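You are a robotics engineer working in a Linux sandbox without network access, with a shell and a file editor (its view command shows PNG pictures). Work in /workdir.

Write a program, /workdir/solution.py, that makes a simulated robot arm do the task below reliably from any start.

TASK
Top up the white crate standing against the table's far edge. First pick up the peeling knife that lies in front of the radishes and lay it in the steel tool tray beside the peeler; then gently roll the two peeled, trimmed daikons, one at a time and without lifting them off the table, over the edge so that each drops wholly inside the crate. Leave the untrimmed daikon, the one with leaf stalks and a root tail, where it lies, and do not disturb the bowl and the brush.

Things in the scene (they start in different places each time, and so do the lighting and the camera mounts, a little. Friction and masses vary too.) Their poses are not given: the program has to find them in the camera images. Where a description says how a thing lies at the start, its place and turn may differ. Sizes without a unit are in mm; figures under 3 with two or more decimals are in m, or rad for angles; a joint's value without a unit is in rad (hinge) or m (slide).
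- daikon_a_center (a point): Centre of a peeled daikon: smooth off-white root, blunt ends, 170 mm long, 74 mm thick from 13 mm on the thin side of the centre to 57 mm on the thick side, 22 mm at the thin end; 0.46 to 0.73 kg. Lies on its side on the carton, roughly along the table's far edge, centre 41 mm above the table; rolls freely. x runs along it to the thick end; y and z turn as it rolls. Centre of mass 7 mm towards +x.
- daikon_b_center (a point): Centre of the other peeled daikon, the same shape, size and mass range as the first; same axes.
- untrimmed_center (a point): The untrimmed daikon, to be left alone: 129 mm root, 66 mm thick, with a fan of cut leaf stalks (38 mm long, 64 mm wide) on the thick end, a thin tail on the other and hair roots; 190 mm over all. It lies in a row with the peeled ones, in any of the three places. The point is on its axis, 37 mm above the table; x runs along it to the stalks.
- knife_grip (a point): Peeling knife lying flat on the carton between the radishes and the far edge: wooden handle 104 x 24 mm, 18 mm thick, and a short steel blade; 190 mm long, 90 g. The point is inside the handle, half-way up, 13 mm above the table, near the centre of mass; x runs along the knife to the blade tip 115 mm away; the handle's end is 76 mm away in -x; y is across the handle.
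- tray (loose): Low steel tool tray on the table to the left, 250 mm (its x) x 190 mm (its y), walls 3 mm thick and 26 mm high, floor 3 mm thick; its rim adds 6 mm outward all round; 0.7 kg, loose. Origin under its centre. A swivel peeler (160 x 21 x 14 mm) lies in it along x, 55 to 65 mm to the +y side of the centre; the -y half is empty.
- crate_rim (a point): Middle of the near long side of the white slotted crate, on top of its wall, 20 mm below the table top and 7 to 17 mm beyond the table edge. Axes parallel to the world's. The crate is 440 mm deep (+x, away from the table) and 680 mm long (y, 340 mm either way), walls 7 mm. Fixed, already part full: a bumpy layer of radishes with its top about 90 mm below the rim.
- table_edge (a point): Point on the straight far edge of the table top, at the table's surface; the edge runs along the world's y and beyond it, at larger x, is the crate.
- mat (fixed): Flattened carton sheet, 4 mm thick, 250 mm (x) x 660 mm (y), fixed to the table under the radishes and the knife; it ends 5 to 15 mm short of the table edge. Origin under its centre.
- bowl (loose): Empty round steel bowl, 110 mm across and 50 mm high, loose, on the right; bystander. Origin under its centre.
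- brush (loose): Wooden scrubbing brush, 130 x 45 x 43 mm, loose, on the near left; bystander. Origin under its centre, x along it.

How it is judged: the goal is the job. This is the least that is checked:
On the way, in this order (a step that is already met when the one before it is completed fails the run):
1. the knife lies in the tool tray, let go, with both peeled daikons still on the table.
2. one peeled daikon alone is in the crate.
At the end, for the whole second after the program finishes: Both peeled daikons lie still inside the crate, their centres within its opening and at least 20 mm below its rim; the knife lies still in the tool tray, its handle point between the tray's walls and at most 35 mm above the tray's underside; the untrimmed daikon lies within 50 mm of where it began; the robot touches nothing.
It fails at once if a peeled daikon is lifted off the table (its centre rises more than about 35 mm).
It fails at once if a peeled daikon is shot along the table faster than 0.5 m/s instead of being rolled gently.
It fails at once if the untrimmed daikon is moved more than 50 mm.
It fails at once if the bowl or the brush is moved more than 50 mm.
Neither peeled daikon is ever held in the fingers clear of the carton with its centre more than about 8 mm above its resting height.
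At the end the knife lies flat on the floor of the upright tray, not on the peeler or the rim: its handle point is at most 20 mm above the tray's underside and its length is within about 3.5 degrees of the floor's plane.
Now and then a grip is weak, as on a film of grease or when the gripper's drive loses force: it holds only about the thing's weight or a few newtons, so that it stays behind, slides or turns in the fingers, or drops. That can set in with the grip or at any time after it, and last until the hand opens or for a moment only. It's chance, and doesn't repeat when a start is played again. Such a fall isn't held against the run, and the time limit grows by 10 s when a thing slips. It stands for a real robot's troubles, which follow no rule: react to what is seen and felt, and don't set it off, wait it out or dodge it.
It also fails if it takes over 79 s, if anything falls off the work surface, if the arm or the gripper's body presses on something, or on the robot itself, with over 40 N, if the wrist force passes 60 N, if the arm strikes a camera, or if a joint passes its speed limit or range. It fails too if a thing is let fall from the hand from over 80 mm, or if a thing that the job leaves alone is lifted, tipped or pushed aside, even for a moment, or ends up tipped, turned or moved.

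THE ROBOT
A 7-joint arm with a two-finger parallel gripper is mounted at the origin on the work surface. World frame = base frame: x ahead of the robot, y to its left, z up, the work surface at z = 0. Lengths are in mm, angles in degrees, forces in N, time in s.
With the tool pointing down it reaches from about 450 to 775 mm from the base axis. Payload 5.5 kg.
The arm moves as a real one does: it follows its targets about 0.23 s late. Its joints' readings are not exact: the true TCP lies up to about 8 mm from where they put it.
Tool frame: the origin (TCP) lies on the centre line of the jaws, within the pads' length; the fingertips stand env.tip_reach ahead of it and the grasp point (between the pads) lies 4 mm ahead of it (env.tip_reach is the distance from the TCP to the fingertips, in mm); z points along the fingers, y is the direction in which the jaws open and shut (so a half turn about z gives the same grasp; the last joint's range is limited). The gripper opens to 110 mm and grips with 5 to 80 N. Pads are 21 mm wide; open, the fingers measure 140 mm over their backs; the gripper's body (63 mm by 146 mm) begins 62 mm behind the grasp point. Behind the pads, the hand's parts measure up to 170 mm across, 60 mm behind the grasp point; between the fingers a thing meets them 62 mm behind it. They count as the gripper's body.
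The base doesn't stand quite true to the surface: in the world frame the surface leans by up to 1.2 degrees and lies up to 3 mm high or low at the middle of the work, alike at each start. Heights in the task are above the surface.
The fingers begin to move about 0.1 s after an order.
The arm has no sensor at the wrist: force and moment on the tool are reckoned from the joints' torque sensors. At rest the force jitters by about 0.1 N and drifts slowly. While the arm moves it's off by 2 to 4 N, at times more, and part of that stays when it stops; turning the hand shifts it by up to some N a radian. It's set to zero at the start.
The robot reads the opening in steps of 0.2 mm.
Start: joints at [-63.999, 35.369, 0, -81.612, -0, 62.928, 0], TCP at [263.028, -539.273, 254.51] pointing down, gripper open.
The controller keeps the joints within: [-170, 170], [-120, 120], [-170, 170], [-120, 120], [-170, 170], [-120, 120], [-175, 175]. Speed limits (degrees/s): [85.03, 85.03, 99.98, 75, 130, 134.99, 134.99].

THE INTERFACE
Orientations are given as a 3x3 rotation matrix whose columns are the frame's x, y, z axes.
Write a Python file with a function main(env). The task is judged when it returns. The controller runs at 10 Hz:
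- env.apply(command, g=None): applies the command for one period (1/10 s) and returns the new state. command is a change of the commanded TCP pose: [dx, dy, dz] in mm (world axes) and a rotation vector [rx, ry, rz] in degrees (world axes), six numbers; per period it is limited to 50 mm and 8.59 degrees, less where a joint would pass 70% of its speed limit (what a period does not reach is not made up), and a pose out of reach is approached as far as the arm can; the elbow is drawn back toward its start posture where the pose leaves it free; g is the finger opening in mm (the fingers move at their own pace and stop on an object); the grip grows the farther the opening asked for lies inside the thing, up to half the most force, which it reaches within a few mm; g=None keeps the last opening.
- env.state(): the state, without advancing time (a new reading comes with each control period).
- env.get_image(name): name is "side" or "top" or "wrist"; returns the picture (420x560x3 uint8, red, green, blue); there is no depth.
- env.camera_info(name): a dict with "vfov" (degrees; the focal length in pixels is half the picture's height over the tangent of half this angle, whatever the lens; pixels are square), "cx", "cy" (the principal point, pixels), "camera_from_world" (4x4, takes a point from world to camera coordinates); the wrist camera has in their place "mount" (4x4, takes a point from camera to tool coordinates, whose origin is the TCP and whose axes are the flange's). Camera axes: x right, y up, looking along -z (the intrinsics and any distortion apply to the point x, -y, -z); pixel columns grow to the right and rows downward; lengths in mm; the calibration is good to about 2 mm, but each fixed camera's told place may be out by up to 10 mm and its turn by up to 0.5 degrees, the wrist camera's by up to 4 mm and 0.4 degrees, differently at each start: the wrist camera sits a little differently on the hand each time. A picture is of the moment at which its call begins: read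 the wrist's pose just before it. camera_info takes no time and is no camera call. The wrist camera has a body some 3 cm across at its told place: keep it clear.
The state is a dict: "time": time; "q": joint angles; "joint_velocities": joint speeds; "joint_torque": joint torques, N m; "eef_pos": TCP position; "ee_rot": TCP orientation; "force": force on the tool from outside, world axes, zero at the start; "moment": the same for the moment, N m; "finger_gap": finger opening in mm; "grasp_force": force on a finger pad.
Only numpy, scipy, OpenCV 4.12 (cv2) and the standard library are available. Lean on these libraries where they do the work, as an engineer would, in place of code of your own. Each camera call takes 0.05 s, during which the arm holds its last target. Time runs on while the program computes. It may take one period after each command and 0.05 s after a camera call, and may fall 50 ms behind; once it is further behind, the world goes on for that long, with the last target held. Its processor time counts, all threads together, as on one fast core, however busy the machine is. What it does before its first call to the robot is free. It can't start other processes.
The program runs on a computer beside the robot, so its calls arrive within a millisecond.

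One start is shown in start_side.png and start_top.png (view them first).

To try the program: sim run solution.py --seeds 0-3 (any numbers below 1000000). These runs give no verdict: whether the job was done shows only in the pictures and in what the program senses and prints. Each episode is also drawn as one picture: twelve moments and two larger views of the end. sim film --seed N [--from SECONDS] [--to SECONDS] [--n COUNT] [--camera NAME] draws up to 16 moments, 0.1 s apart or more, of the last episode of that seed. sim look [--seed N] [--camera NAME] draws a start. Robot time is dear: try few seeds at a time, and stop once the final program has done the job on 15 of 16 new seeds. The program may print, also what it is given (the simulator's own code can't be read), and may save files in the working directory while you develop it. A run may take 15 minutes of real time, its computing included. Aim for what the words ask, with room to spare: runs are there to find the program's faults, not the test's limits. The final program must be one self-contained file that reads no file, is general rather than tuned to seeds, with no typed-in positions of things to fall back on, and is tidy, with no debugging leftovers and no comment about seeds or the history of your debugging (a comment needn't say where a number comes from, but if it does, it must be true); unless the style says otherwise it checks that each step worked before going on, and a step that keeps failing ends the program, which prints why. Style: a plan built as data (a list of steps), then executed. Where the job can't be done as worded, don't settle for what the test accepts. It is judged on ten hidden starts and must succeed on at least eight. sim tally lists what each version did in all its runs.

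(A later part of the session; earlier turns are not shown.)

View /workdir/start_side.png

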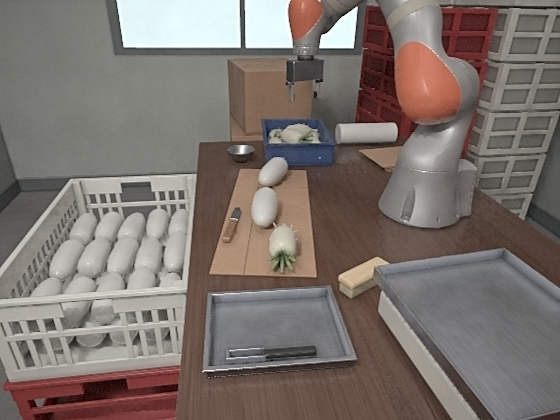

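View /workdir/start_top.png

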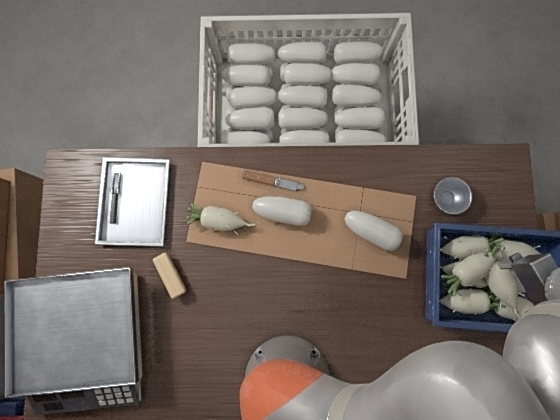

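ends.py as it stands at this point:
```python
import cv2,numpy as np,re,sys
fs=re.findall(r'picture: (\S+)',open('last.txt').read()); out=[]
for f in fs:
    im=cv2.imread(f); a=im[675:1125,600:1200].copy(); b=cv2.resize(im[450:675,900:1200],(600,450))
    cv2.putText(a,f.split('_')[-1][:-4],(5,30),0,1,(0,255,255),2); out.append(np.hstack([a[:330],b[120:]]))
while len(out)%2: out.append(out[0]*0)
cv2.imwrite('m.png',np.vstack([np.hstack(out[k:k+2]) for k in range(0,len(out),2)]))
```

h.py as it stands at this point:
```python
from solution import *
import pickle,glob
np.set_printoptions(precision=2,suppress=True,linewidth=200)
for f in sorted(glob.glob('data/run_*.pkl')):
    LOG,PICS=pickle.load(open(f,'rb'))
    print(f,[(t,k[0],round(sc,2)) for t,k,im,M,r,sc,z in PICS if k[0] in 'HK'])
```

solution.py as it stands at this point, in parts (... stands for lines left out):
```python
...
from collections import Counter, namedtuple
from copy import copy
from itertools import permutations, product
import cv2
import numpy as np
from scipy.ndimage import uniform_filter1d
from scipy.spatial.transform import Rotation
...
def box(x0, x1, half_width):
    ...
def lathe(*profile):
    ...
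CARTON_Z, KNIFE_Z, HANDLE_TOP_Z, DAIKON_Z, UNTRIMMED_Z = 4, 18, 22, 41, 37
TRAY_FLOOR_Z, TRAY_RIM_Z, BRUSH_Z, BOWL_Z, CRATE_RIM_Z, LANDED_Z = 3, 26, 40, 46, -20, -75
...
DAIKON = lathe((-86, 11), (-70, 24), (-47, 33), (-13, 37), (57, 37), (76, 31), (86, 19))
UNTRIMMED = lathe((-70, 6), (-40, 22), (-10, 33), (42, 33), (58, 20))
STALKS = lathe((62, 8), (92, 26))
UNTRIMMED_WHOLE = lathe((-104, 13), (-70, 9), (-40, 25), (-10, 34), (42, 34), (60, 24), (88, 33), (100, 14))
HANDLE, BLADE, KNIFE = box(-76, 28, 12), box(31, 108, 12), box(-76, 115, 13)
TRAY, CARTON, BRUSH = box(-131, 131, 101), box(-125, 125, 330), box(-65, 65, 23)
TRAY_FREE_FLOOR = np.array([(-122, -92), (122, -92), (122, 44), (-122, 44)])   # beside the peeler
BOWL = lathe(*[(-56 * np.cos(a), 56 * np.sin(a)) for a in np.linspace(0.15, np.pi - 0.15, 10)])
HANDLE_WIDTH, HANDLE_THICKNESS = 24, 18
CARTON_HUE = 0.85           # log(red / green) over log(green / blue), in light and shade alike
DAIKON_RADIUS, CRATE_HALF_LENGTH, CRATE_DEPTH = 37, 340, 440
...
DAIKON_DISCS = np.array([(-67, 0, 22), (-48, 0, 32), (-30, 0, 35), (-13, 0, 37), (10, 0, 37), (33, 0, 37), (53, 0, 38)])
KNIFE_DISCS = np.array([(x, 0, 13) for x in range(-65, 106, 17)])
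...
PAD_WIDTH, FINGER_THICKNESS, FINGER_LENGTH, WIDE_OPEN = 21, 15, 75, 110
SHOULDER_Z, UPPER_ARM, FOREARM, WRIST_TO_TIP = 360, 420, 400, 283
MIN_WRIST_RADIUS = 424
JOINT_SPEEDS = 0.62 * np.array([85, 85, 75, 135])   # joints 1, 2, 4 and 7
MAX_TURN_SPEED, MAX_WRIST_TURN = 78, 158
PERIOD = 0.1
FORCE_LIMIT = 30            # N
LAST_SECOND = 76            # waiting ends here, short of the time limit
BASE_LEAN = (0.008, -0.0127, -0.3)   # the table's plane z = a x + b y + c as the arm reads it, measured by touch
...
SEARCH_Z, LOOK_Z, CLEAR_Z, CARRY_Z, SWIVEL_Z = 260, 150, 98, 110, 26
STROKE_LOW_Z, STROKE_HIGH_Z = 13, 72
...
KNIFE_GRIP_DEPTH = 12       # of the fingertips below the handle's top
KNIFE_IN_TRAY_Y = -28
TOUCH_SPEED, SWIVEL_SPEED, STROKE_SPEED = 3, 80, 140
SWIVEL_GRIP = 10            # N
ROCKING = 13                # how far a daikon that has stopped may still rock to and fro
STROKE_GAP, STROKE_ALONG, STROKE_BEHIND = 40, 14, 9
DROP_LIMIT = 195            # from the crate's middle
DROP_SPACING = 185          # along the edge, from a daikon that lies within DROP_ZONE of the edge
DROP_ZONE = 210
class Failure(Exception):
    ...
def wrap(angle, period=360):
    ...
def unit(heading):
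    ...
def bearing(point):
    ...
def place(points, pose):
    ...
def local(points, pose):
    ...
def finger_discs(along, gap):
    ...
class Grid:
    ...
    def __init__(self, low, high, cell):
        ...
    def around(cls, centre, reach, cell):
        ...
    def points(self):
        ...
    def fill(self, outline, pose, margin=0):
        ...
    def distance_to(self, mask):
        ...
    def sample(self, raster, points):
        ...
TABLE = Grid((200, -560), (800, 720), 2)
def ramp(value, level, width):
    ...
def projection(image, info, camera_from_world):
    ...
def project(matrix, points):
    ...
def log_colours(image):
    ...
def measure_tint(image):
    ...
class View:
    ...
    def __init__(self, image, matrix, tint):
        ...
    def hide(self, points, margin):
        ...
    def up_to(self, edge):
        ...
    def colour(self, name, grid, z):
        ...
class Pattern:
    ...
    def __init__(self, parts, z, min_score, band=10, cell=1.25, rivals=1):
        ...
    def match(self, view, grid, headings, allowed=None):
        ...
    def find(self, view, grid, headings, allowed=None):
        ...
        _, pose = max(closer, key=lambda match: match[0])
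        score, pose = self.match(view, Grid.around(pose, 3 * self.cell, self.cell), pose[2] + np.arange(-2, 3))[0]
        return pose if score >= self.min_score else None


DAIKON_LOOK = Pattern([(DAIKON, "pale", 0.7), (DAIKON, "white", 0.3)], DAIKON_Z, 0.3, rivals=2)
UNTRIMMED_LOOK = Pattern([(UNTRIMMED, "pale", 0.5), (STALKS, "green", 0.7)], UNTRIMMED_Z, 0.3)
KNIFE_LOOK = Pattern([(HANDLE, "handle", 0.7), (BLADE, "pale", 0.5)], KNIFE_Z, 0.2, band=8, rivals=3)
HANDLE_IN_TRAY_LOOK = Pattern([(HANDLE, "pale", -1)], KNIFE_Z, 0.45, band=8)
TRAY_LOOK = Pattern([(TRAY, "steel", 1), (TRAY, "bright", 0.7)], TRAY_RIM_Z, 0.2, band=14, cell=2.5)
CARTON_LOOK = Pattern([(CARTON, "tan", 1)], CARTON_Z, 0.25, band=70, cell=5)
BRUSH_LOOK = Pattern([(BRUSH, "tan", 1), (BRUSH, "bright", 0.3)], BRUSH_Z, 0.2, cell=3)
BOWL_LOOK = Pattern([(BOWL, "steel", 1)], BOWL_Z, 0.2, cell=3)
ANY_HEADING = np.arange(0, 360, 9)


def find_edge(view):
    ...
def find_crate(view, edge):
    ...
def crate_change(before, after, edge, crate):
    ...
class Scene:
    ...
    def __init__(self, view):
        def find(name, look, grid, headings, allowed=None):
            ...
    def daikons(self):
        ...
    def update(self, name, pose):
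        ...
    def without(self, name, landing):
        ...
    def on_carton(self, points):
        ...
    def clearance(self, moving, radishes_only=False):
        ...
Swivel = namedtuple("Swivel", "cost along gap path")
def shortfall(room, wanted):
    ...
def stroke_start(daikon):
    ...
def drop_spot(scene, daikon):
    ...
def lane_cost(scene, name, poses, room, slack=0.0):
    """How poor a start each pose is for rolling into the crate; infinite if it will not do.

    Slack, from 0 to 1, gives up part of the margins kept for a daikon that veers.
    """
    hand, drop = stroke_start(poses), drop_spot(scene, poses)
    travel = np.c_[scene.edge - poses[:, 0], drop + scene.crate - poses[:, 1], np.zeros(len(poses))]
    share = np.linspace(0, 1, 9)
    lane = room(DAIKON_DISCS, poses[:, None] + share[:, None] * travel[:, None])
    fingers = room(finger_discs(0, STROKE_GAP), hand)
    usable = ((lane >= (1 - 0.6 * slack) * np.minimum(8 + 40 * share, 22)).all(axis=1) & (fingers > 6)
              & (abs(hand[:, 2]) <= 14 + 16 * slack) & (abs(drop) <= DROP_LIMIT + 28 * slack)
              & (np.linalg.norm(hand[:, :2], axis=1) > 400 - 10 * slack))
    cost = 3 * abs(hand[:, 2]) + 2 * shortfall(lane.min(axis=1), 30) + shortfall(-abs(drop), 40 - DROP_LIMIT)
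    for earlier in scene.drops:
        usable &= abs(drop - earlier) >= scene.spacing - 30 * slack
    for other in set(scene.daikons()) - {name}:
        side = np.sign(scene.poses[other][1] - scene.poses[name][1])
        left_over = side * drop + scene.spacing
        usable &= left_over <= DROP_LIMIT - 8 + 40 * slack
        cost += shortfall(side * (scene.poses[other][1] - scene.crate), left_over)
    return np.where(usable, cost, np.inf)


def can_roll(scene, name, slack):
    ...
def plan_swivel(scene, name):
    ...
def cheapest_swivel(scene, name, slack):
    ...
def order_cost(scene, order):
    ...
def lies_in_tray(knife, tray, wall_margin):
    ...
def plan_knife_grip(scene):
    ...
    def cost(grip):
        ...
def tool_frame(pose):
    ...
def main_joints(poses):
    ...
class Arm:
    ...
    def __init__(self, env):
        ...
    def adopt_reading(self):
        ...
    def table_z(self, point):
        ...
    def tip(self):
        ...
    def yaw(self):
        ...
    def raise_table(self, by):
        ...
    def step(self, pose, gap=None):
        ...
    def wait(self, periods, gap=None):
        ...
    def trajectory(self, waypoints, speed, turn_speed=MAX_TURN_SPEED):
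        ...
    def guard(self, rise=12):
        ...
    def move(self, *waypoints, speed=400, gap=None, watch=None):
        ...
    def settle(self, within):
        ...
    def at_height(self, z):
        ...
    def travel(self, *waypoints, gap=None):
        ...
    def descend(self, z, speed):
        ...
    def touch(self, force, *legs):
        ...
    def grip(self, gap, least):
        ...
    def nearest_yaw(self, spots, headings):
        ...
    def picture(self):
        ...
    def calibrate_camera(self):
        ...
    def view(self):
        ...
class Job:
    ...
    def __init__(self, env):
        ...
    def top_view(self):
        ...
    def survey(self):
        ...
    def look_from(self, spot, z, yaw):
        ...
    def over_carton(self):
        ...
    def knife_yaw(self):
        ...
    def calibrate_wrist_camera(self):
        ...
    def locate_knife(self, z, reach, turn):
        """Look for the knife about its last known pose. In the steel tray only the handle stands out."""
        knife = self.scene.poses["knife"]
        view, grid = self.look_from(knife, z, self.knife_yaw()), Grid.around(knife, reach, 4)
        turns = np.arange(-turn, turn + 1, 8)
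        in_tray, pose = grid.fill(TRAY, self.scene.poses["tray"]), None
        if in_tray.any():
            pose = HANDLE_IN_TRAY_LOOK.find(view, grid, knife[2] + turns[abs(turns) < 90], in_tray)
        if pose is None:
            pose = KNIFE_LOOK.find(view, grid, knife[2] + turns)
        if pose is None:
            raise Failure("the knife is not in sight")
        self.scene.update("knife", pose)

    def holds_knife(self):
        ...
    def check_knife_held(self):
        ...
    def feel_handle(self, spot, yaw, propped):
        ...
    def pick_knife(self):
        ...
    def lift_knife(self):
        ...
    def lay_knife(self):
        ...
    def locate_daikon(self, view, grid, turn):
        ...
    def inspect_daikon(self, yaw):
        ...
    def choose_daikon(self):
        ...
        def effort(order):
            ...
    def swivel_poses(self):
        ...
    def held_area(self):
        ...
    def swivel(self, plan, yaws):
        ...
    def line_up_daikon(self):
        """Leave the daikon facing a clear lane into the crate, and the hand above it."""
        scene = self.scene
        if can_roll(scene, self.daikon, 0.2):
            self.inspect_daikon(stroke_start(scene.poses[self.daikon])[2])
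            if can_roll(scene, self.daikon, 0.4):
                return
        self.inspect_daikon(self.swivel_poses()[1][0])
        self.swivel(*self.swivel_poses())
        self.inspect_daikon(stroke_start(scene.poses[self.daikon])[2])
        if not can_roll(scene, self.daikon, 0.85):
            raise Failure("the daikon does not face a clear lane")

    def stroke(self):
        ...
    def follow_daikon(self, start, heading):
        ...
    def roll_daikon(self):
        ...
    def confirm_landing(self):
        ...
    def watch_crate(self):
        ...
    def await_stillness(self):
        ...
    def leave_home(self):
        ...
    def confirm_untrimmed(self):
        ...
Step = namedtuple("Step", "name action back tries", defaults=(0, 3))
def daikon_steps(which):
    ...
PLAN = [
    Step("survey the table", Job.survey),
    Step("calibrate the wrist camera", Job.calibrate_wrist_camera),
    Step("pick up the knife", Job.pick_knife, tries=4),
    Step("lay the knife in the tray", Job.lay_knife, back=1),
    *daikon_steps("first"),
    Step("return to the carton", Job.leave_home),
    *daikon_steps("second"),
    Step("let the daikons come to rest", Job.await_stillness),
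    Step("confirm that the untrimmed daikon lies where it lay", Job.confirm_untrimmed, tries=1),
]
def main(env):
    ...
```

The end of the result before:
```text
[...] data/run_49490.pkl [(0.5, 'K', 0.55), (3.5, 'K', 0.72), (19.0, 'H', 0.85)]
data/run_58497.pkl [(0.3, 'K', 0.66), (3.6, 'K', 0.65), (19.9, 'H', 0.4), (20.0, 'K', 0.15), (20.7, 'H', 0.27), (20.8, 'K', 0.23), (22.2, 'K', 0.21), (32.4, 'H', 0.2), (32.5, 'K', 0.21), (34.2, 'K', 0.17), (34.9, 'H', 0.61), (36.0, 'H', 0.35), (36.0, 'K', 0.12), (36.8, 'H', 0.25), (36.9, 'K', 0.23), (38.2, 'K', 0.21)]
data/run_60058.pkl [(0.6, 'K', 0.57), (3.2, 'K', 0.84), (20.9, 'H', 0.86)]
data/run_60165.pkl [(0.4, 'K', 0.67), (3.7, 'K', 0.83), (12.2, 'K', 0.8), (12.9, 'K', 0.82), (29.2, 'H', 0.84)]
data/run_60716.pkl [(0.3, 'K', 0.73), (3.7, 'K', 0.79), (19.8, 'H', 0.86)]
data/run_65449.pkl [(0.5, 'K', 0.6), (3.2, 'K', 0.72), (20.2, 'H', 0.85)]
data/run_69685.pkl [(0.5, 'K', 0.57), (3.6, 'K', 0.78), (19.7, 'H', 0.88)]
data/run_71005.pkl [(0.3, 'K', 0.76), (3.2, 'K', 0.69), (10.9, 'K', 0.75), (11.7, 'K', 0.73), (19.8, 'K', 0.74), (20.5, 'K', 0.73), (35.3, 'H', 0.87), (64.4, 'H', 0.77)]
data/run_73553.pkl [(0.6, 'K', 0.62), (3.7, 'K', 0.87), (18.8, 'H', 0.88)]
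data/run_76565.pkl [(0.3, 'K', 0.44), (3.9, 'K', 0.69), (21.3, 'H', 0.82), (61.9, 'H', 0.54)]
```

```bash
cd /workdir; cat > h.py <<'E'
from solution import *
import pickle,glob
np.set_printoptions(precision=2,suppress=True,linewidth=200)
for f in sorted(glob.glob('data/run_*.pkl')):
    LOG,PICS=pickle.load(open(f,'rb'))
    for t,k,im,M,r,sc,z in PICS:
        if k[0]!='H' or t>50: continue
        g,red,yel=log_colours(im); warm=red+yel
        v=View(im,M,0); v.seen[340:]=0
        # centre of view
        p=np.linalg.inv(M[:,[0,1,3]])@[280,200,1]; p=p[:2]/p[2]
        grid=Grid.around(p,150,4); out=[]
        v.colours['w1']=ramp(warm,.2,.2); v.colours['w2']=ramp(warm,.15,.12); v.colours['raw']=warm
        for parts in ([(HANDLE,'pale',-1)],[(HANDLE,'white',-1)],[(HANDLE,'white',-.5),(HANDLE,'pale',-.5)],[(HANDLE,'w2',1)]):
            P=Pattern(parts,KNIFE_Z,0,band=8); m=P.match(v,grid,np.arange(0,180,6))[0]
            pose=P.find(v,grid,np.arange(0,180,6)); s=P.match(v,Grid.around(pose,2.5,1.25),[pose[2]])[0][0]
            out.append((round(s,2),pose.round()))
        G=Grid.around(pose,100,1); w=v.colour('raw',G,KNIFE_Z)
        print(f[9:],t,*out,np.percentile(w[G.fill(HANDLE*.8,pose)],[10,50]),np.percentile(w[G.fill(HANDLE,pose,10)&~G.fill(HANDLE,pose,3)],[50,90]))
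E
python3 h.py | sed 's/array//g'
```

```text
45826.pkl 13.7 (0.76, ([553., 388., 168.])) (0.89, ([554., 388., 167.])) (0.82, ([554., 388., 167.])) (0.8, ([554., 388., 167.])) [0.32 0.36] [0.04 0.06]
45826.pkl 14.4 (0.8, ([553., 388., 167.])) (0.89, ([553., 387., 168.])) (0.85, ([553., 387., 168.])) (0.79, ([553., 387., 168.])) [0.35 0.39] [0.04 0.06]
46786.pkl 13.3 (0.37, ([494., 320., 163.])) (0.44, ([663., 516., 105.])) (0.35, ([496., 319., 163.])) (0.36, ([374., 447., 104.])) [0.   0.34] [0.02 0.37]
46786.pkl 27.8 (0.87, ([575., 454.,  15.])) (0.9, ([577., 455.,  16.])) (0.88, ([575., 455.,  16.])) (0.87, ([575., 455.,  16.])) [0.41 0.46] [0.02 0.02]
46786.pkl 28.7 (0.88, ([576., 454.,  15.])) (0.91, ([576., 454.,  15.])) (0.89, ([576., 454.,  15.])) (0.9, ([576., 454.,  15.])) [0.44 0.46] [0.02 0.02]
49490.pkl 19.0 (0.85, ([511., 466.,  13.])) (0.9, ([510., 466.,  14.])) (0.87, ([510., 466.,  14.])) (0.8, ([510., 466.,  14.])) [0.38 0.42] [0.05 0.06]
58497.pkl 19.9 (0.4, ([409., 450., 179.])) (0.87, ([458., 448.,  -2.])) (0.64, ([458., 448.,  -2.])) (0.74, ([458., 448.,  -2.])) [0.21 0.26] [0.04 0.05]
58497.pkl 20.7 (0.27, ([459., 449.,   0.])) (0.84, ([459., 449.,  -1.])) (0.55, ([459., 449.,  -1.])) (0.65, ([459., 449.,  -1.])) [0.19 0.22] [0.04 0.05]
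58497.pkl 32.4 (0.41, ([444., 185.,  89.])) (0.39, ([445., 185.,  89.])) (0.4, ([445., 185.,  89.])) (0.35, ([445., 184.,  90.])) [0.31 0.34] [0.06 0.31]
58497.pkl 34.9 (0.67, ([461., 447.,  -2.])) (0.79, ([460., 446.,  -2.])) (0.73, ([460., 447.,  -1.])) (0.73, ([460., 447.,  -1.])) [0.27 0.33] [0.04 0.1 ]
58497.pkl 36.0 (0.35, ([457., 448.,  -2.])) (0.86, ([457., 448.,  -1.])) (0.61, ([457., 448.,  -1.])) (0.71, ([457., 448.,  -1.])) [0.2  0.24] [0.04 0.05]
58497.pkl 36.8 (0.25, ([459., 448.,  -1.])) (0.85, ([459., 448.,  -1.])) (0.55, ([459., 448.,  -1.])) (0.64, ([459., 448.,  -2.])) [0.2  0.22] [0.04 0.06]
60058.pkl 20.9 (0.86, ([539., 450., 175.])) (0.9, ([539., 450., 175.])) (0.88, ([539., 450., 175.])) (0.89, ([539., 450., 175.])) [0.4  0.46] [0.02 0.03]
60165.pkl 29.2 (0.85, ([543., 504.,   7.])) (0.9, ([543., 504.,   7.])) (0.88, ([543., 504.,   7.])) (0.87, ([543., 504.,   7.])) [0.41 0.43] [0.03 0.04]
60716.pkl 19.8 (0.86, ([558., 507.,  13.])) (0.9, ([558., 507.,  13.])) (0.88, ([558., 507.,  13.])) (0.78, ([558., 507.,  13.])) [0.44 0.46] [0.05 0.07]
65449.pkl 20.2 (0.85, ([600., 471.,  10.])) (0.84, ([600., 471.,  10.])) (0.84, ([600., 471.,  10.])) (0.71, ([600., 471.,  10.])) [0.38 0.43] [0.07 0.1 ]
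69685.pkl 19.7 (0.88, ([513., 430., 167.])) (0.91, ([513., 430., 168.])) (0.89, ([513., 430., 167.])) (0.87, ([513., 430., 168.])) [0.4  0.45] [0.03 0.04]
71005.pkl 35.3 (0.87, ([501., 406., 170.])) (0.91, ([501., 406., 170.])) (0.89, ([501., 406., 170.])) (0.86, ([501., 406., 170.])) [0.41 0.44] [0.03 0.05]
73553.pkl 18.8 (0.88, ([508., 431., 176.])) (0.91, ([509., 431., 176.])) (0.9, ([509., 431., 176.])) (0.83, ([509., 431., 176.])) [0.43 0.48] [0.05 0.05]
76565.pkl 21.3 (0.82, ([416., 468., 175.])) (0.91, ([416., 468., 175.])) (0.86, ([416., 468., 175.])) (0.88, ([416., 468., 175.])) [0.35 0.45] [0.02 0.02]
```

```bash
cd /workdir; cat t2.py; cat > e.py <<'E'
exec(open('ed.py').read())
rep('''KNIFE_LOOK = Pattern([(HANDLE, "handle", 0.7), (BLADE, "pale", 0.5)], KNIFE_Z, 0.2, band=8, rivals=3)
HANDLE_IN_TRAY_LOOK = Pattern([(HANDLE, "pale", -1)], KNIFE_Z, 0.45, band=8)
''','''KNIFE_PARTS = [(HANDLE, "handle", 0.7), (BLADE, "pale", 0.5)]
KNIFE_LOOK = Pattern(KNIFE_PARTS, KNIFE_Z, 0.2, band=8, rivals=3)
KNIFE_CLOSE_LOOK = Pattern(KNIFE_PARTS, KNIFE_Z, 0.3, band=8, rivals=3)
HANDLE_IN_TRAY_LOOK = Pattern([(HANDLE, "white", -0.7), (HANDLE, "pale", -0.3)], KNIFE_Z, 0.5, band=8)
''')
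rep('pose = KNIFE_LOOK.find(view, grid, knife[2] + turns)','pose = KNIFE_CLOSE_LOOK.find(view, grid, knife[2] + turns)')
rep('''.all(axis=1) & (fingers > 6)
''','''.all(axis=1) & (fingers > 13 - 9 * slack)
''')
rep('''        self.swivel(*self.swivel_poses())
        self.inspect_daikon(stroke''','''        plan, yaws = self.swivel_poses()
        if np.ptp(plan.path, axis=0).max() <= 3:
            return   # it already lies as well as a swivel could leave it
        self.swivel(plan, yaws)
        self.inspect_daikon(stroke''')
save()
E
python3 e.py; time python3 t2.py 0 72 | tail -80
```

```text
from solution import *
import pickle,time,sys
info,shots,log=pickle.load(open('data/probe.pkl','rb'))
out=[]; SC=[]
om=Pattern.match
def mm(self,view,grid,h,allowed=None):
    r=om(self,view,grid,h,allowed)
    if grid.cell==self.cell: SC.append(round(r[0][0],2))
    return r
Pattern.match=mm
seeds=range(int(sys.argv[1]),int(sys.argv[2]))
for s in seeds:
    im=cv2.imread(f'looks/top_{s}.png')[...,::-1].copy(); t=time.process_time()
    v=View(im,projection(im,info['top'],info['top']['camera_from_world']),measure_tint(im))
    try: sc=Scene(v)
    except Failure as e: print(s,e,SC);SC.clear(); continue
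    t1=time.process_time()
    G=Grid((250,-480),(780,680),2)
    pl=np.array([[2,0,250],[0,2,-480],[0,0,37],[0,0,1.]])
    o=cv2.warpPerspective(im,v.matrix@pl,G.size,flags=cv2.WARP_INVERSE_MAP|1)
    o[TABLE.sample(sc.clutter,G.points()),0]=255
    def draw(ol,p,c): cv2.polylines(o,[np.int32((place(ol,p)-G.low)/2+.5)],True,c)
    for n,ol in [('knife',KNIFE),('tray',TRAY),('daikon a',DAIKON),('daikon b',DAIKON)]: draw(ol,sc.poses[n],(0,255,255))
    draw(box(0,60,340),(sc.edge,sc.crate,0),(0,255,0))
    cs,_=cv2.findContours(TABLE.sample(sc.carton,G.points()).astype(np.uint8),0,2); cv2.drawContours(o,cs,-1,(0,0,0))
    kg=plan_knife_grip(sc); msg=f'{s} {t1-t:.2f}s edge {sc.edge} crate {sc.crate} knife {kg[0]} {kg[1]} {kg[2].round()}'
    def effort(n):
        way=np.linalg.norm(sc.poses[n][:2]-sc.poses['tray'][:2])/2
        if can_roll(sc,n,.2): return way
        w=plan_swivel(sc,n); return way+w.cost if w else np.inf
    for n in min(permutations(sc.daikons()),key=lambda o:order_cost(sc,o)+np.linalg.norm(sc.poses[o[0]][:2]-sc.poses['tray'][:2])/3):
        p=sc.poses[n]
        if can_roll(sc,n,.2): msg+=' | direct'
        else:
            t=time.process_time(); w=plan_swivel(sc,n)
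            if w is None: msg+=' | NONE'; continue
            msg+=f' | c{w.cost:.0f} s{w.along} g{w.gap} d{np.linalg.norm(np.diff(w.path[:,:2],axis=0),axis=1).round()} r{w.path[2,2]-w.path[0,2]:.0f} {time.process_time()-t:.2f}s'
            draw(DAIKON,w.path[1],(255,0,255)); p=w.path[2]; draw(DAIKON,p,(255,255,0))
            for q in place(finger_discs(w.along,w.gap),w.path[0]): cv2.circle(o,np.int32((q-G.low)/2),4,(0,0,255))
        d=drop_spot(sc,p); cv2.line(o,np.int32((p[:2]-G.low)/2),np.int32(((sc.edge+20,d+sc.crate)-G.low)/2),(0,255,0) if not sc.drops else (0,0,255),2)
        sc.drops.append(d); del sc.poses[n]; msg+=f' drop {d:.0f}'
    print(msg,SC); SC.clear()
    o=np.ascontiguousarray(o.transpose(1,0,2)[::-1,::-1,::-1]); cv2.putText(o,str(s),(5,20),0,.7,(0,255,255),2); out.append(o)
while len(out)%3: out.append(out[0]*0)
for j in range(0,len(out),18): cv2.imwrite(f'm{j//18}.png',np.vstack([np.hstack(out[k:k+3]) for k in range(j,min(j+18,len(out)),3)]))
0 1.81s edge 690.0 crate -27.0 knife 0 40 [0. 0.] | c110 s14 g96 d[ 0. 15.] r-18 0.13s drop 184 | c59 s14 g96 d[ 0. 21.] r2 0.11s drop -14 [0.43, 0.7, 0.87, 0.85, 0.56, 0.86, 0.35, 0.76]
1 1.98s edge 646.0 crate -47.0 knife 0 46 [0. 0.] | c223 s14 g96 d[70. 86.] r23 0.10s drop -5 | c151 s14 g96 d[ 0. 76.] r0 0.07s drop 194 [0.55, 0.8, 0.87, 0.86, 0.68, 0.81, 0.47, 0.64]
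2 1.32s edge 682.0 crate -45.0 knife 0 40 [0. 0.] | direct drop 4 | c69 s14 g96 d[ 0. 15.] r-7 0.13s drop -184 [0.73, 0.81, 0.87, 0.86, 0.64, 0.72, 0.55, 0.77]
3 1.83s edge 704.0 crate -74.0 knife 0 46 [0. 0.] | c31 s14 g96 d[ 0. 21.] r10 0.31s drop 66 | c89 s14 g96 d[0. 0.] r-89 0.33s drop -145 [0.72, 0.78, 0.86, 0.82, 0.55, 0.76, 0.58, 0.62]
4 1.99s edge 672.0 crate -51.0 knife 0 46 [0. 0.] | c129 s14 g96 d[ 0. 34.] r46 0.25s drop -1 | c155 s14 g96 d[0. 0.] r-88 0.15s drop 186 [0.71, 0.76, 0.88, 0.86, 0.5, 0.73, 0.61, 0.67]
5 1.95s edge 692.0 crate -9.0 knife 0 46 [0. 0.] | direct drop 155 | c130 s14 g96 d[0. 0.] r-57 0.24s drop -192 [0.66, 0.84, 0.87, 0.81, 0.66, 0.7, 0.56, 0.6]
6 1.96s edge 672.0 crate -37.0 knife 0 46 [0. 0.] | c182 s14 g96 d[ 0. 15.] r-43 0.14s drop 190 | c130 s14 g96 d[ 0. 75.] r-50 0.13s drop 4 [0.64, 0.8, 0.83, 0.82, 0.59, 0.67, 0.43, 0.52]
7 1.83s edge 684.0 crate -44.0 knife 0 46 [0. 0.] | direct drop -42 | c237 s28 g96 d[30. 75.] r76 0.13s drop 154 [0.68, 0.8, 0.84, 0.84, 0.67, 0.95, 0.59, 0.77]
8 1.32s edge 686.0 crate -47.0 knife 0 46 [0. 0.] | c165 s14 g96 d[ 0. 21.] r71 0.26s drop 192 | c19 s14 g96 d[0. 0.] r-7 0.28s drop 6 [0.66, 0.77, 0.88, 0.87, 0.59, 0.89, 0.52, 0.83]
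9 1.89s edge 682.0 crate -27.0 knife 0 46 [0. 0.] | c174 s14 g96 d[0. 0.] r51 0.35s drop 190 | direct drop -139 [0.64, 0.82, 0.85, 0.86, 0.61, 0.97, 0.5, 0.83]
10 1.82s edge 704.0 crate -48.0 knife 16 32 [59. 55.] | c54 s14 g96 d[0. 0.] r37 0.24s drop 53 | c29 s14 g96 d[0. 0.] r29 0.19s drop -153 [0.68, 0.78, 0.86, 0.84, 0.44, 0.56, 0.62, 0.82]
11 1.82s edge 680.0 crate -59.0 knife 0 46 [0. 0.] | c137 s14 g96 d[30. 82.] r7 0.11s drop -6 | c176 s14 g96 d[ 0. 30.] r77 0.19s drop 188 [0.52, 0.77, 0.86, 0.86, 0.49, 0.73, 0.5, 0.75]
12 2.10s edge 682.0 crate -9.0 knife 0 46 [0. 0.] | c336 s14 g96 d[120. 182.] r-13 0.13s drop -0 | c219 s14 g96 d[ 0. 62.] r-87 0.22s drop 190 [0.53, 0.78, 0.85, 0.81, 0.61, 0.68, 0.48, 0.64]
13 2.09s edge 692.0 crate -30.0 knife 0 46 [0. 0.] | c76 s14 g96 d[0. 0.] r10 0.09s drop 195 | c200 s14 g96 d[ 0. 90.] r87 0.12s drop -178 [0.51, 0.83, 0.72, 0.71, 0.55, 0.39, 0.58, 0.72]
14 1.30s edge 706.0 crate -17.0 knife 0 46 [0. 0.] | c231 s7 g96 d[70.  7.] r-70 0.24s drop -2 | c132 s14 g96 d[ 0. 30.] r-33 0.12s drop -188 [0.57, 0.77, 0.8, 0.8, 0.57, 0.55, 0.52, 0.6]
15 2.03s edge 692.0 crate -46.0 knife 0 46 [0. 0.] | c101 s14 g96 d[ 0. 15.] r11 0.16s drop 193 | c109 s14 g96 d[ 0. 15.] r53 0.28s drop -195 [0.6, 0.84, 0.84, 0.84, 0.54, 0.66, 0.54, 0.74]
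16 1.86s edge 674.0 crate -70.0 knife 0 46 [0. 0.] | c276 s14 g96 d[ 0. 60.] r82 0.27s drop 194 | c115 s14 g96 d[30.  2.] r-16 0.23s drop 5 [0.65, 0.78, 0.87, 0.86, 0.73, 1.06, 0.54, 0.83]
17 2.02s edge 694.0 crate -69.0 knife 0 46 [0. 0.] | c116 s14 g96 d[ 0. 15.] r-15 0.14s drop 184 | c123 s14 g96 d[0. 0.] r87 0.18s drop -9 [0.62, 0.71, 0.83, 0.83, 0.63, 0.66, 0.55, 0.7]
18 2.05s edge 704.0 crate -67.0 knife 0 46 [0. 0.] | c338 s14 g96 d[  0. 148.] r-72 0.24s drop 193 | c98 s14 g96 d[ 0. 42.] r3 0.29s drop 5 [0.61, 0.76, 0.85, 0.75, 0.48, 0.77, 0.53, 0.7]
19 2.02s edge 676.0 crate 0.0 knife 0 46 [0. 0.] | c194 s14 g96 d[30. 40.] r0 0.19s drop 191 | c145 s14 g96 d[ 0. 21.] r73 0.34s drop -90 [0.76, 0.78, 0.88, 0.8, 0.65, 0.44, 0.61, 0.77]
20 1.95s edge 694.0 crate -35.0 knife 0 46 [0. 0.] | c82 s14 g96 d[30.  4.] r22 0.21s drop 5 | c57 s14 g96 d[0. 0.] r3 0.12s drop -191 [0.61, 0.8, 0.86, 0.76, 0.61, 0.62, 0.57, 0.54]
21 1.94s edge 676.0 crate 13.0 knife 0 46 [0. 0.] | c122 s14 g96 d[ 0. 15.] r-71 0.31s drop 2 | c175 s14 g96 d[ 0. 60.] r77 0.16s drop -193 [0.51, 0.76, 0.82, 0.82, 0.55, 0.48, 0.45, 0.82]
22 1.94s edge 692.0 crate -53.0 knife 0 46 [0. 0.] | c85 s14 g96 d[0. 0.] r-14 0.21s drop 190 | c77 s14 g96 d[0. 0.] r-12 0.17s drop -184 [0.62, 0.75, 0.78, 0.75, 0.48, 0.93, 0.5, 0.72]
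23 1.98s edge 700.0 crate -21.0 knife 0 46 [0. 0.] | c119 s14 g96 d[30. 19.] r-1 0.16s drop -0 | c129 s14 g96 d[ 0. 15.] r82 0.18s drop 187 [0.65, 0.75, 0.89, 0.87, 0.56, 0.8, 0.59, 0.75]
24 2.03s edge 682.0 crate -37.0 knife 0 46 [0. 0.] | c122 s14 g96 d[ 0. 67.] r-16 0.15s drop 194 | c84 s14 g96 d[ 0. 15.] r34 0.30s drop -190 [0.63, 0.81, 0.88, 0.87, 0.48, 0.88, 0.5, 0.8]
25 1.92s edge 704.0 crate -38.0 knife 0 46 [0. 0.] | c44 s14 g96 d[ 0. 21.] r3 0.26s drop 156 | c19 s14 g96 d[0. 0.] r-19 0.29s drop -143 [0.55, 0.8, 0.84, 0.8, 0.57, 0.67, 0.35, 0.63]
26 1.41s edge 676.0 crate -54.0 knife 0 46 [0. 0.] | c109 s14 g96 d[ 0. 75.] r-34 0.12s drop -6 | c107 s14 g96 d[ 0. 15.] r-30 0.13s drop 181 [0.61, 0.75, 0.86, 0.85, 0.38, 0.48, 0.55, 0.61]
27 1.99s edge 704.0 crate -58.0 knife 0 46 [0. 0.] | c190 s14 g96 d[30. 93.] r0 0.13s drop -1 | c158 s14 g96 d[ 0. 60.] r30 0.11s drop 187 [0.48, 0.74, 0.89, 0.86, 0.53, 0.9, 0.42, 0.76]
28 1.97s edge 670.0 crate -39.0 knife 0 46 [0. 0.] | c39 s14 g96 d[30.  4.] r-5 0.32s drop 38 | c104 s14 g96 d[ 0. 15.] r83 0.28s drop -161 [0.72, 0.85, 0.88, 0.88, 0.69, 0.83, 0.57, 0.69]
29 2.00s edge 692.0 crate -43.0 knife -4 46 [0. 0.] | c168 s14 g96 d[ 0. 30.] r-36 0.14s drop 189 | c174 s14 g96 d[30.  2.] r74 0.14s drop 2 [0.6, 0.69, 0.84, 0.84, 0.64, 0.82, 0.51, 0.68]
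30 1.99s edge 680.0 crate -41.0 knife 0 46 [0. 0.] | direct drop 180 | direct drop -194 [0.59, 0.8, 0.81, 0.79, 0.61, 0.66, 0.71, 0.71]
31 1.90s edge 668.0 crate -11.0 knife 0 46 [0. 0.] | c78 s14 g96 d[0. 0.] r-60 0.20s drop 14 | c123 s14 g96 d[0. 0.] r-83 0.09s drop -177 [0.44, 0.77, 0.88, 0.87, 0.62, 0.87, 0.39, 0.76]
32 1.35s edge 714.0 crate -27.0 knife 0 46 [0. 0.] | c24 s14 g96 d[0. 0.] r-24 0.33s drop 62 | direct drop -143 [0.65, 0.79, 0.87, 0.85, 0.73, 0.62, 0.48, 0.7]
33 1.96s edge 712.0 crate -17.0 knife 0 46 [0. 0.] | c55 s14 g96 d[ 0. 15.] r-22 0.33s drop 7 | c84 s14 g96 d[0. 0.] r19 0.16s drop -184 [0.5, 0.8, 0.86, 0.82, 0.58, 0.78, 0.46, 0.72]
34 1.96s edge 676.0 crate -30.0 knife 0 46 [0. 0.] | c121 s14 g96 d[ 0. 75.] r-32 0.29s drop 169 | c52 s14 g96 d[ 0. 15.] r-19 0.25s drop -153 [0.74, 0.85, 0.86, 0.86, 0.71, 0.69, 0.66, 0.72]
35 1.99s edge 684.0 crate -19.0 knife 0 46 [0. 0.] | c107 s14 g96 d[0. 0.] r-79 0.33s drop 183 | c76 s14 g96 d[0. 0.] r19 0.25s drop -176 [0.55, 0.77, 0.78, 0.68, 0.57, 0.44, 0.5, 0.77]
36 1.94s edge 692.0 crate -17.0 knife 0 46 [0. 0.] | c159 s14 g96 d[30. 96.] r1 0.20s drop 186 | c37 s14 g96 d[0. 0.] r37 0.20s drop -142 [0.71, 0.79, 0.82, 0.76, 0.64, 0.51, 0.59, 0.85]
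37 1.94s edge 684.0 crate -53.0 knife 0 46 [0. 0.] | direct drop 197 | c92 s14 g96 d[0. 0.] r8 0.13s drop -177 [0.43, 0.78, 0.86, 0.85, 0.49, 0.98, 0.44, 0.79]
38 1.80s edge 702.0 crate -41.0 knife 0 46 [0. 0.] | c79 s14 g96 d[0. 0.] r43 0.25s drop -11 | c87 s14 g96 d[0. 0.] r45 0.20s drop 179 [0.62, 0.76, 0.83, 0.8, 0.7, 0.57, 0.56, 0.64]
39 1.75s edge 690.0 crate -21.0 knife 0 46 [0. 0.] | direct drop 48 | c29 s14 g96 d[0. 0.] r-11 0.19s drop -148 [0.7, 0.8, 0.89, 0.88, 0.76, 1.05, 0.51, 0.84]
40 1.92s edge 676.0 crate -52.0 knife 0 46 [0. 0.] | c167 s14 g96 d[ 0. 54.] r-6 0.22s drop 193 | c38 s14 g96 d[0. 0.] r-13 0.32s drop -142 [0.56, 0.79, 0.87, 0.87, 0.66, 0.94, 0.53, 0.78]
41 1.91s edge 706.0 crate -53.0 knife 0 46 [0. 0.] | c249 s14 g96 d[ 0. 30.] r77 0.18s drop 210 | c59 s14 g96 d[0. 0.] r23 0.13s drop 15 [0.49, 0.74, 0.83, 0.82, 0.58, 0.62, 0.45, 0.63]
42 1.93s edge 694.0 crate -11.0 knife 0 46 [0. 0.] | c130 s14 g96 d[ 0. 15.] r-29 0.14s drop 184 | direct drop -117 [0.65, 0.76, 0.84, 0.77, 0.48, 0.43, 0.48, 0.58]
43 1.95s edge 696.0 crate -53.0 knife 0 46 [0. 0.] | c192 s14 g96 d[ 30. 109.] r0 0.12s drop 188 | direct drop -150 [0.58, 0.75, 0.8, 0.8, 0.68, 0.6, 0.51, 0.71]
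44 1.70s edge 686.0 crate -34.0 knife 0 46 [0. 0.] | c11 s14 g96 d[0. 0.] r11 0.19s drop 26 | c84 s14 g96 d[0. 0.] r67 0.14s drop -172 [0.51, 0.79, 0.87, 0.85, 0.54, 0.93, 0.4, 0.84]
45 1.86s edge 696.0 crate -32.0 knife 0 46 [0. 0.] | c161 s14 g96 d[  0. 150.] r-11 0.15s drop 2 | c153 s14 g96 d[ 0. 60.] r-54 0.16s drop 194 [0.63, 0.73, 0.85, 0.84, 0.66, 0.88, 0.56, 0.7]
46 2.01s edge 712.0 crate -19.0 knife 0 46 [0. 0.] | c58 s14 g96 d[0. 0.] r-12 0.28s drop 183 | c160 s14 g96 d[ 0. 21.] r-63 0.29s drop -194 [0.65, 0.76, 0.83, 0.79, 0.55, 0.67, 0.55, 0.53]
47 1.92s edge 712.0 crate -43.0 knife 0 46 [0. 0.] | c210 s14 g96 d[70. 54.] r-2 0.08s drop 194 | c68 s14 g96 d[0. 0.] r28 0.17s drop -181 [0.53, 0.75, 0.85, 0.84, 0.64, 0.91, 0.51, 0.77]
48 1.98s edge 698.0 crate -32.0 knife 0 46 [0. 0.] | c121 s14 g96 d[ 0. 15.] r27 0.18s drop 195 | c91 s14 g96 d[0. 0.] r-83 0.23s drop -163 [0.7, 0.77, 0.85, 0.84, 0.73, 0.76, 0.54, 0.69]
49 1.59s edge 686.0 crate -56.0 knife 0 46 [0. 0.] | c235 s49 g88 d[ 0. 47.] r-46 0.13s drop 182 | c116 s14 g96 d[ 0. 15.] r-36 0.16s drop 12 [0.53, 0.72, 0.78, 0.72, 0.6, 0.64, 0.58, 0.72]
50 1.86s edge 698.0 crate -51.0 knife 0 46 [0. 0.] | c34 s14 g96 d[0. 0.] r-34 0.31s drop 90 | c74 s14 g96 d[0. 0.] r-74 0.27s drop -132 [0.61, 0.76, 0.83, 0.81, 0.71, 0.75, 0.51, 0.72]
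51 1.98s edge 678.0 crate -63.0 knife -4 46 [0. 0.] | direct drop 117 | c38 s14 g96 d[0. 0.] r38 0.33s drop -124 [0.67, 0.79, 0.88, 0.88, 0.71, 0.85, 0.55, 0.84]
52 2.01s edge 678.0 crate 14.0 knife 0 46 [0. 0.] | c181 s14 g96 d[ 0. 87.] r-17 0.19s drop 188 | c238 s14 g96 d[ 70. 142.] r3 0.19s drop 1 [0.6, 0.74, 0.88, 0.87, 0.52, 0.69, 0.49, 0.78]
53 1.94s edge 710.0 crate 14.0 knife 0 46 [0. 0.] | c102 s14 g96 d[0. 0.] r19 0.20s drop 187 | direct drop -14 [0.7, 0.73, 0.86, 0.8, 0.71, 0.56, 0.56, 0.7]
54 2.01s edge 702.0 crate -54.0 knife 0 46 [ 8. -6.] | c343 s14 g96 d[120.  90.] r4 0.10s drop -3 | c133 s14 g96 d[ 0. 62.] r1 0.13s drop 190 [0.39, 0.71, 0.85, 0.83, 0.57, 0.65, 0.39, 0.76]
55 1.95s edge 702.0 crate -66.0 knife 0 46 [0. 0.] | c120 s14 g96 d[30. 73.] r7 0.11s drop -2 | c84 s14 g96 d[ 0. 15.] r-5 0.12s drop 183 [0.52, 0.76, 0.86, 0.86, 0.63, 0.7, 0.57, 0.67]
56 1.88s edge 700.0 crate 11.0 knife 0 46 [0. 0.] | c104 s14 g96 d[ 0. 15.] r53 0.21s drop 3 | c110 s14 g96 d[0. 0.] r-34 0.17s drop -195 [0.73, 0.82, 0.88, 0.87, 0.71, 0.82, 0.5, 0.78]
57 1.99s edge 692.0 crate -75.0 knife 0 46 [0. 0.] | c238 s14 g96 d[30. 74.] r51 0.23s drop 195 | direct drop -144 [0.69, 0.82, 0.85, 0.84, 0.69, 0.68, 0.57, 0.7]
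58 1.74s edge 662.0 crate -76.0 knife 0 46 [9. 5.] | c31 s14 g96 d[ 0. 15.] r-3 0.11s drop 28 | c101 s14 g96 d[ 0. 15.] r-63 0.13s drop -160 [0.46, 0.79, 0.83, 0.83, 0.42, 0.53, 0.46, 0.66]
59 1.29s edge 688.0 crate 8.0 knife 0 46 [0. 0.] | c82 s14 g96 d[ 0. 15.] r-16 0.23s drop 188 | c88 s14 g96 d[0. 0.] r16 0.19s drop -191 [0.65, 0.77, 0.83, 0.82, 0.71, 0.51, 0.54, 0.73]
60 1.53s edge 684.0 crate -63.0 knife 0 46 [0. 0.] | c98 s14 g96 d[ 0. 45.] r0 0.11s drop 193 | c191 s14 g96 d[70.  9.] r60 0.09s drop -2 [0.61, 0.74, 0.81, 0.75, 0.51, 0.35, 0.65, 0.76]
61 1.87s edge 680.0 crate -2.0 knife 0 46 [0. 0.] | c263 s14 g96 d[  0. 162.] r-91 0.25s drop 164 | direct drop -185 [0.63, 0.78, 0.88, 0.86, 0.73, 0.88, 0.55, 0.71]
62 1.65s edge 692.0 crate 2.0 knife 0 46 [0. 0.] | direct drop 160 | c57 s14 g96 d[ 0. 15.] r8 0.12s drop -39 [0.44, 0.73, 0.88, 0.87, 0.6, 1.06, 0.37, 0.85]
63 1.98s edge 700.0 crate 11.0 knife 0 46 [0. 0.] | c191 s14 g96 d[30. 82.] r-1 0.18s drop 191 | direct drop -166 [0.64, 0.83, 0.84, 0.82, 0.65, 0.62, 0.49, 0.74]
64 1.99s edge 694.0 crate 1.0 knife 0 46 [0. 0.] | c69 s14 g96 d[ 0. 15.] r18 0.24s drop -9 | c62 s14 g96 d[0. 0.] r-15 0.18s drop 184 [0.69, 0.75, 0.83, 0.81, 0.66, 0.66, 0.53, 0.56]
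65 1.71s edge 702.0 crate -71.0 knife 0 46 [0. 0.] | c65 s14 g96 d[30. 17.] r-16 0.29s drop 59 | c26 s14 g96 d[0. 0.] r12 0.21s drop -169 [0.68, 0.78, 0.82, 0.77, 0.66, 0.91, 0.42, 0.79]
66 1.74s edge 694.0 crate -43.0 knife 0 46 [0. 0.] | c88 s14 g96 d[30. 15.] r-6 0.31s drop 15 | direct drop -181 [0.73, 0.79, 0.82, 0.74, 0.66, 0.61, 0.63, 0.65]
67 1.99s edge 680.0 crate -34.0 knife 0 46 [0. 0.] | c65 s14 g96 d[ 0. 15.] r-17 0.13s drop 10 | c70 s14 g96 d[ 0. 45.] r3 0.14s drop -177 [0.57, 0.8, 0.85, 0.85, 0.64, 0.87, 0.55, 0.79]
68 2.00s edge 682.0 crate -36.0 knife 0 46 [0. 0.] | c117 s14 g96 d[0. 0.] r56 0.19s drop 190 | c151 s14 g96 d[30.  9.] r-66 0.13s drop -165 [0.44, 0.79, 0.86, 0.81, 0.54, 0.61, 0.45, 0.73]
69 2.04s edge 694.0 crate -27.0 knife 0 46 [0. 0.] | c116 s14 g96 d[  0. 106.] r-10 0.11s drop -1 | c133 s14 g96 d[ 0. 47.] r10 0.08s drop 194 [0.53, 0.79, 0.82, 0.74, 0.54, 0.83, 0.4, 0.8]
70 2.04s edge 700.0 crate -42.0 knife 0 46 [0. 0.] | c43 s14 g96 d[0. 0.] r19 0.29s drop 71 | direct drop -122 [0.66, 0.77, 0.83, 0.81, 0.62, 0.56, 0.66, 0.6]
71 1.96s edge 696.0 crate -67.0 knife 0 46 [0. 0.] | c63 s14 g96 d[ 0. 15.] r-12 0.10s drop -1 | c108 s14 g96 d[ 0. 60.] r-15 0.11s drop 188 [0.49, 0.78, 0.7, 0.65, 0.46, 0.32, 0.57, 0.72]

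real	3m51.510s
user	3m37.083s
sys	0m14.525s
```

```bash
cd /workdir; sim run solution.py --seeds 2000,2003 | tee last.txt; python3 ends.py
```

View /workdir/m.png

```text
seed 2000: ran (51.86 s, 0.66 s of it while the program computed)
  peaks (forces smoothed over 0.04 s; joint_speed as a share of its limit): {'wrist_N': 15.47, 'joint_speed': 0.58}
  printed:
    Done: the knife is in the tray and both peeled daikons went into the crate.
seed 2003: ran (49.09 s, 0.59 s of it while the program computed)
  peaks (forces smoothed over 0.04 s; joint_speed as a share of its limit): {'wrist_N': 12.27, 'joint_speed': 0.59}
  printed:
    Done: the knife is in the tray and both peeled daikons went into the crate.
seed 2000 drawn, picture: /workdir/pics/film_41_2000.png
seed 2003 drawn, picture: /workdir/pics/film_41_2003.png
2 run
```

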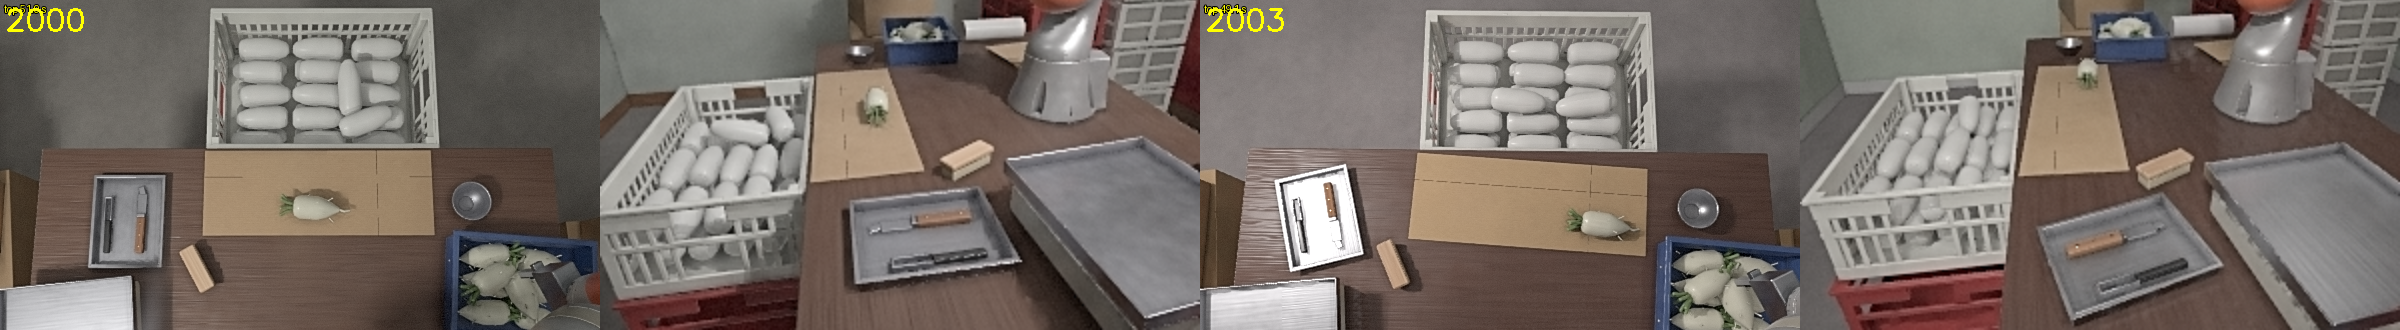

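```bash
cd /workdir; sim run solution.py --seeds 3000-3003 | tee last.txt; python3 ends.py; sim tally | tail -1
```

View /workdir/m.png

```text
seed 3000: ran (51.67 s, 0.77 s of it while the program computed)
  peaks (forces smoothed over 0.04 s; joint_speed as a share of its limit): {'wrist_N': 12.6, 'joint_speed': 0.56}
  printed:
    Done: the knife is in the tray and both peeled daikons went into the crate.
seed 3001: ran (57.93 s, 1.43 s of it while the program computed)
  peaks (forces smoothed over 0.04 s; joint_speed as a share of its limit): {'wrist_N': 31.43, 'joint_speed': 0.59}
  printed:
    Done: the knife is in the tray and both peeled daikons went into the crate.
seed 3002: ran (52.33 s, 1.53 s of it while the program computed)
  peaks (forces smoothed over 0.04 s; joint_speed as a share of its limit): {'wrist_N': 10.39, 'joint_speed': 0.57}
  printed:
    Done: the knife is in the tray and both peeled daikons went into the crate.
seed 3003: ran (60.37 s, 1.77 s of it while the program computed)
  peaks (forces smoothed over 0.04 s; joint_speed as a share of its limit): {'wrist_N': 14.26, 'joint_speed': 0.57}
  printed:
    Done: the knife is in the tray and both peeled daikons went into the crate.
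seed 3000 drawn, picture: /workdir/pics/film_45_3000.png
seed 3001 drawn, picture: /workdir/pics/film_45_3001.png
seed 3002 drawn, picture: /workdir/pics/film_45_3002.png
seed 3003 drawn, picture: /workdir/pics/film_45_3003.png
4 run
version 17, solution.py as it stands: 6 runs, on seeds 2000,2003,3000-3003; peak wrist force 31 N, highest fall 80 mm, largest shift of a thing to be left alone 0 mm
```

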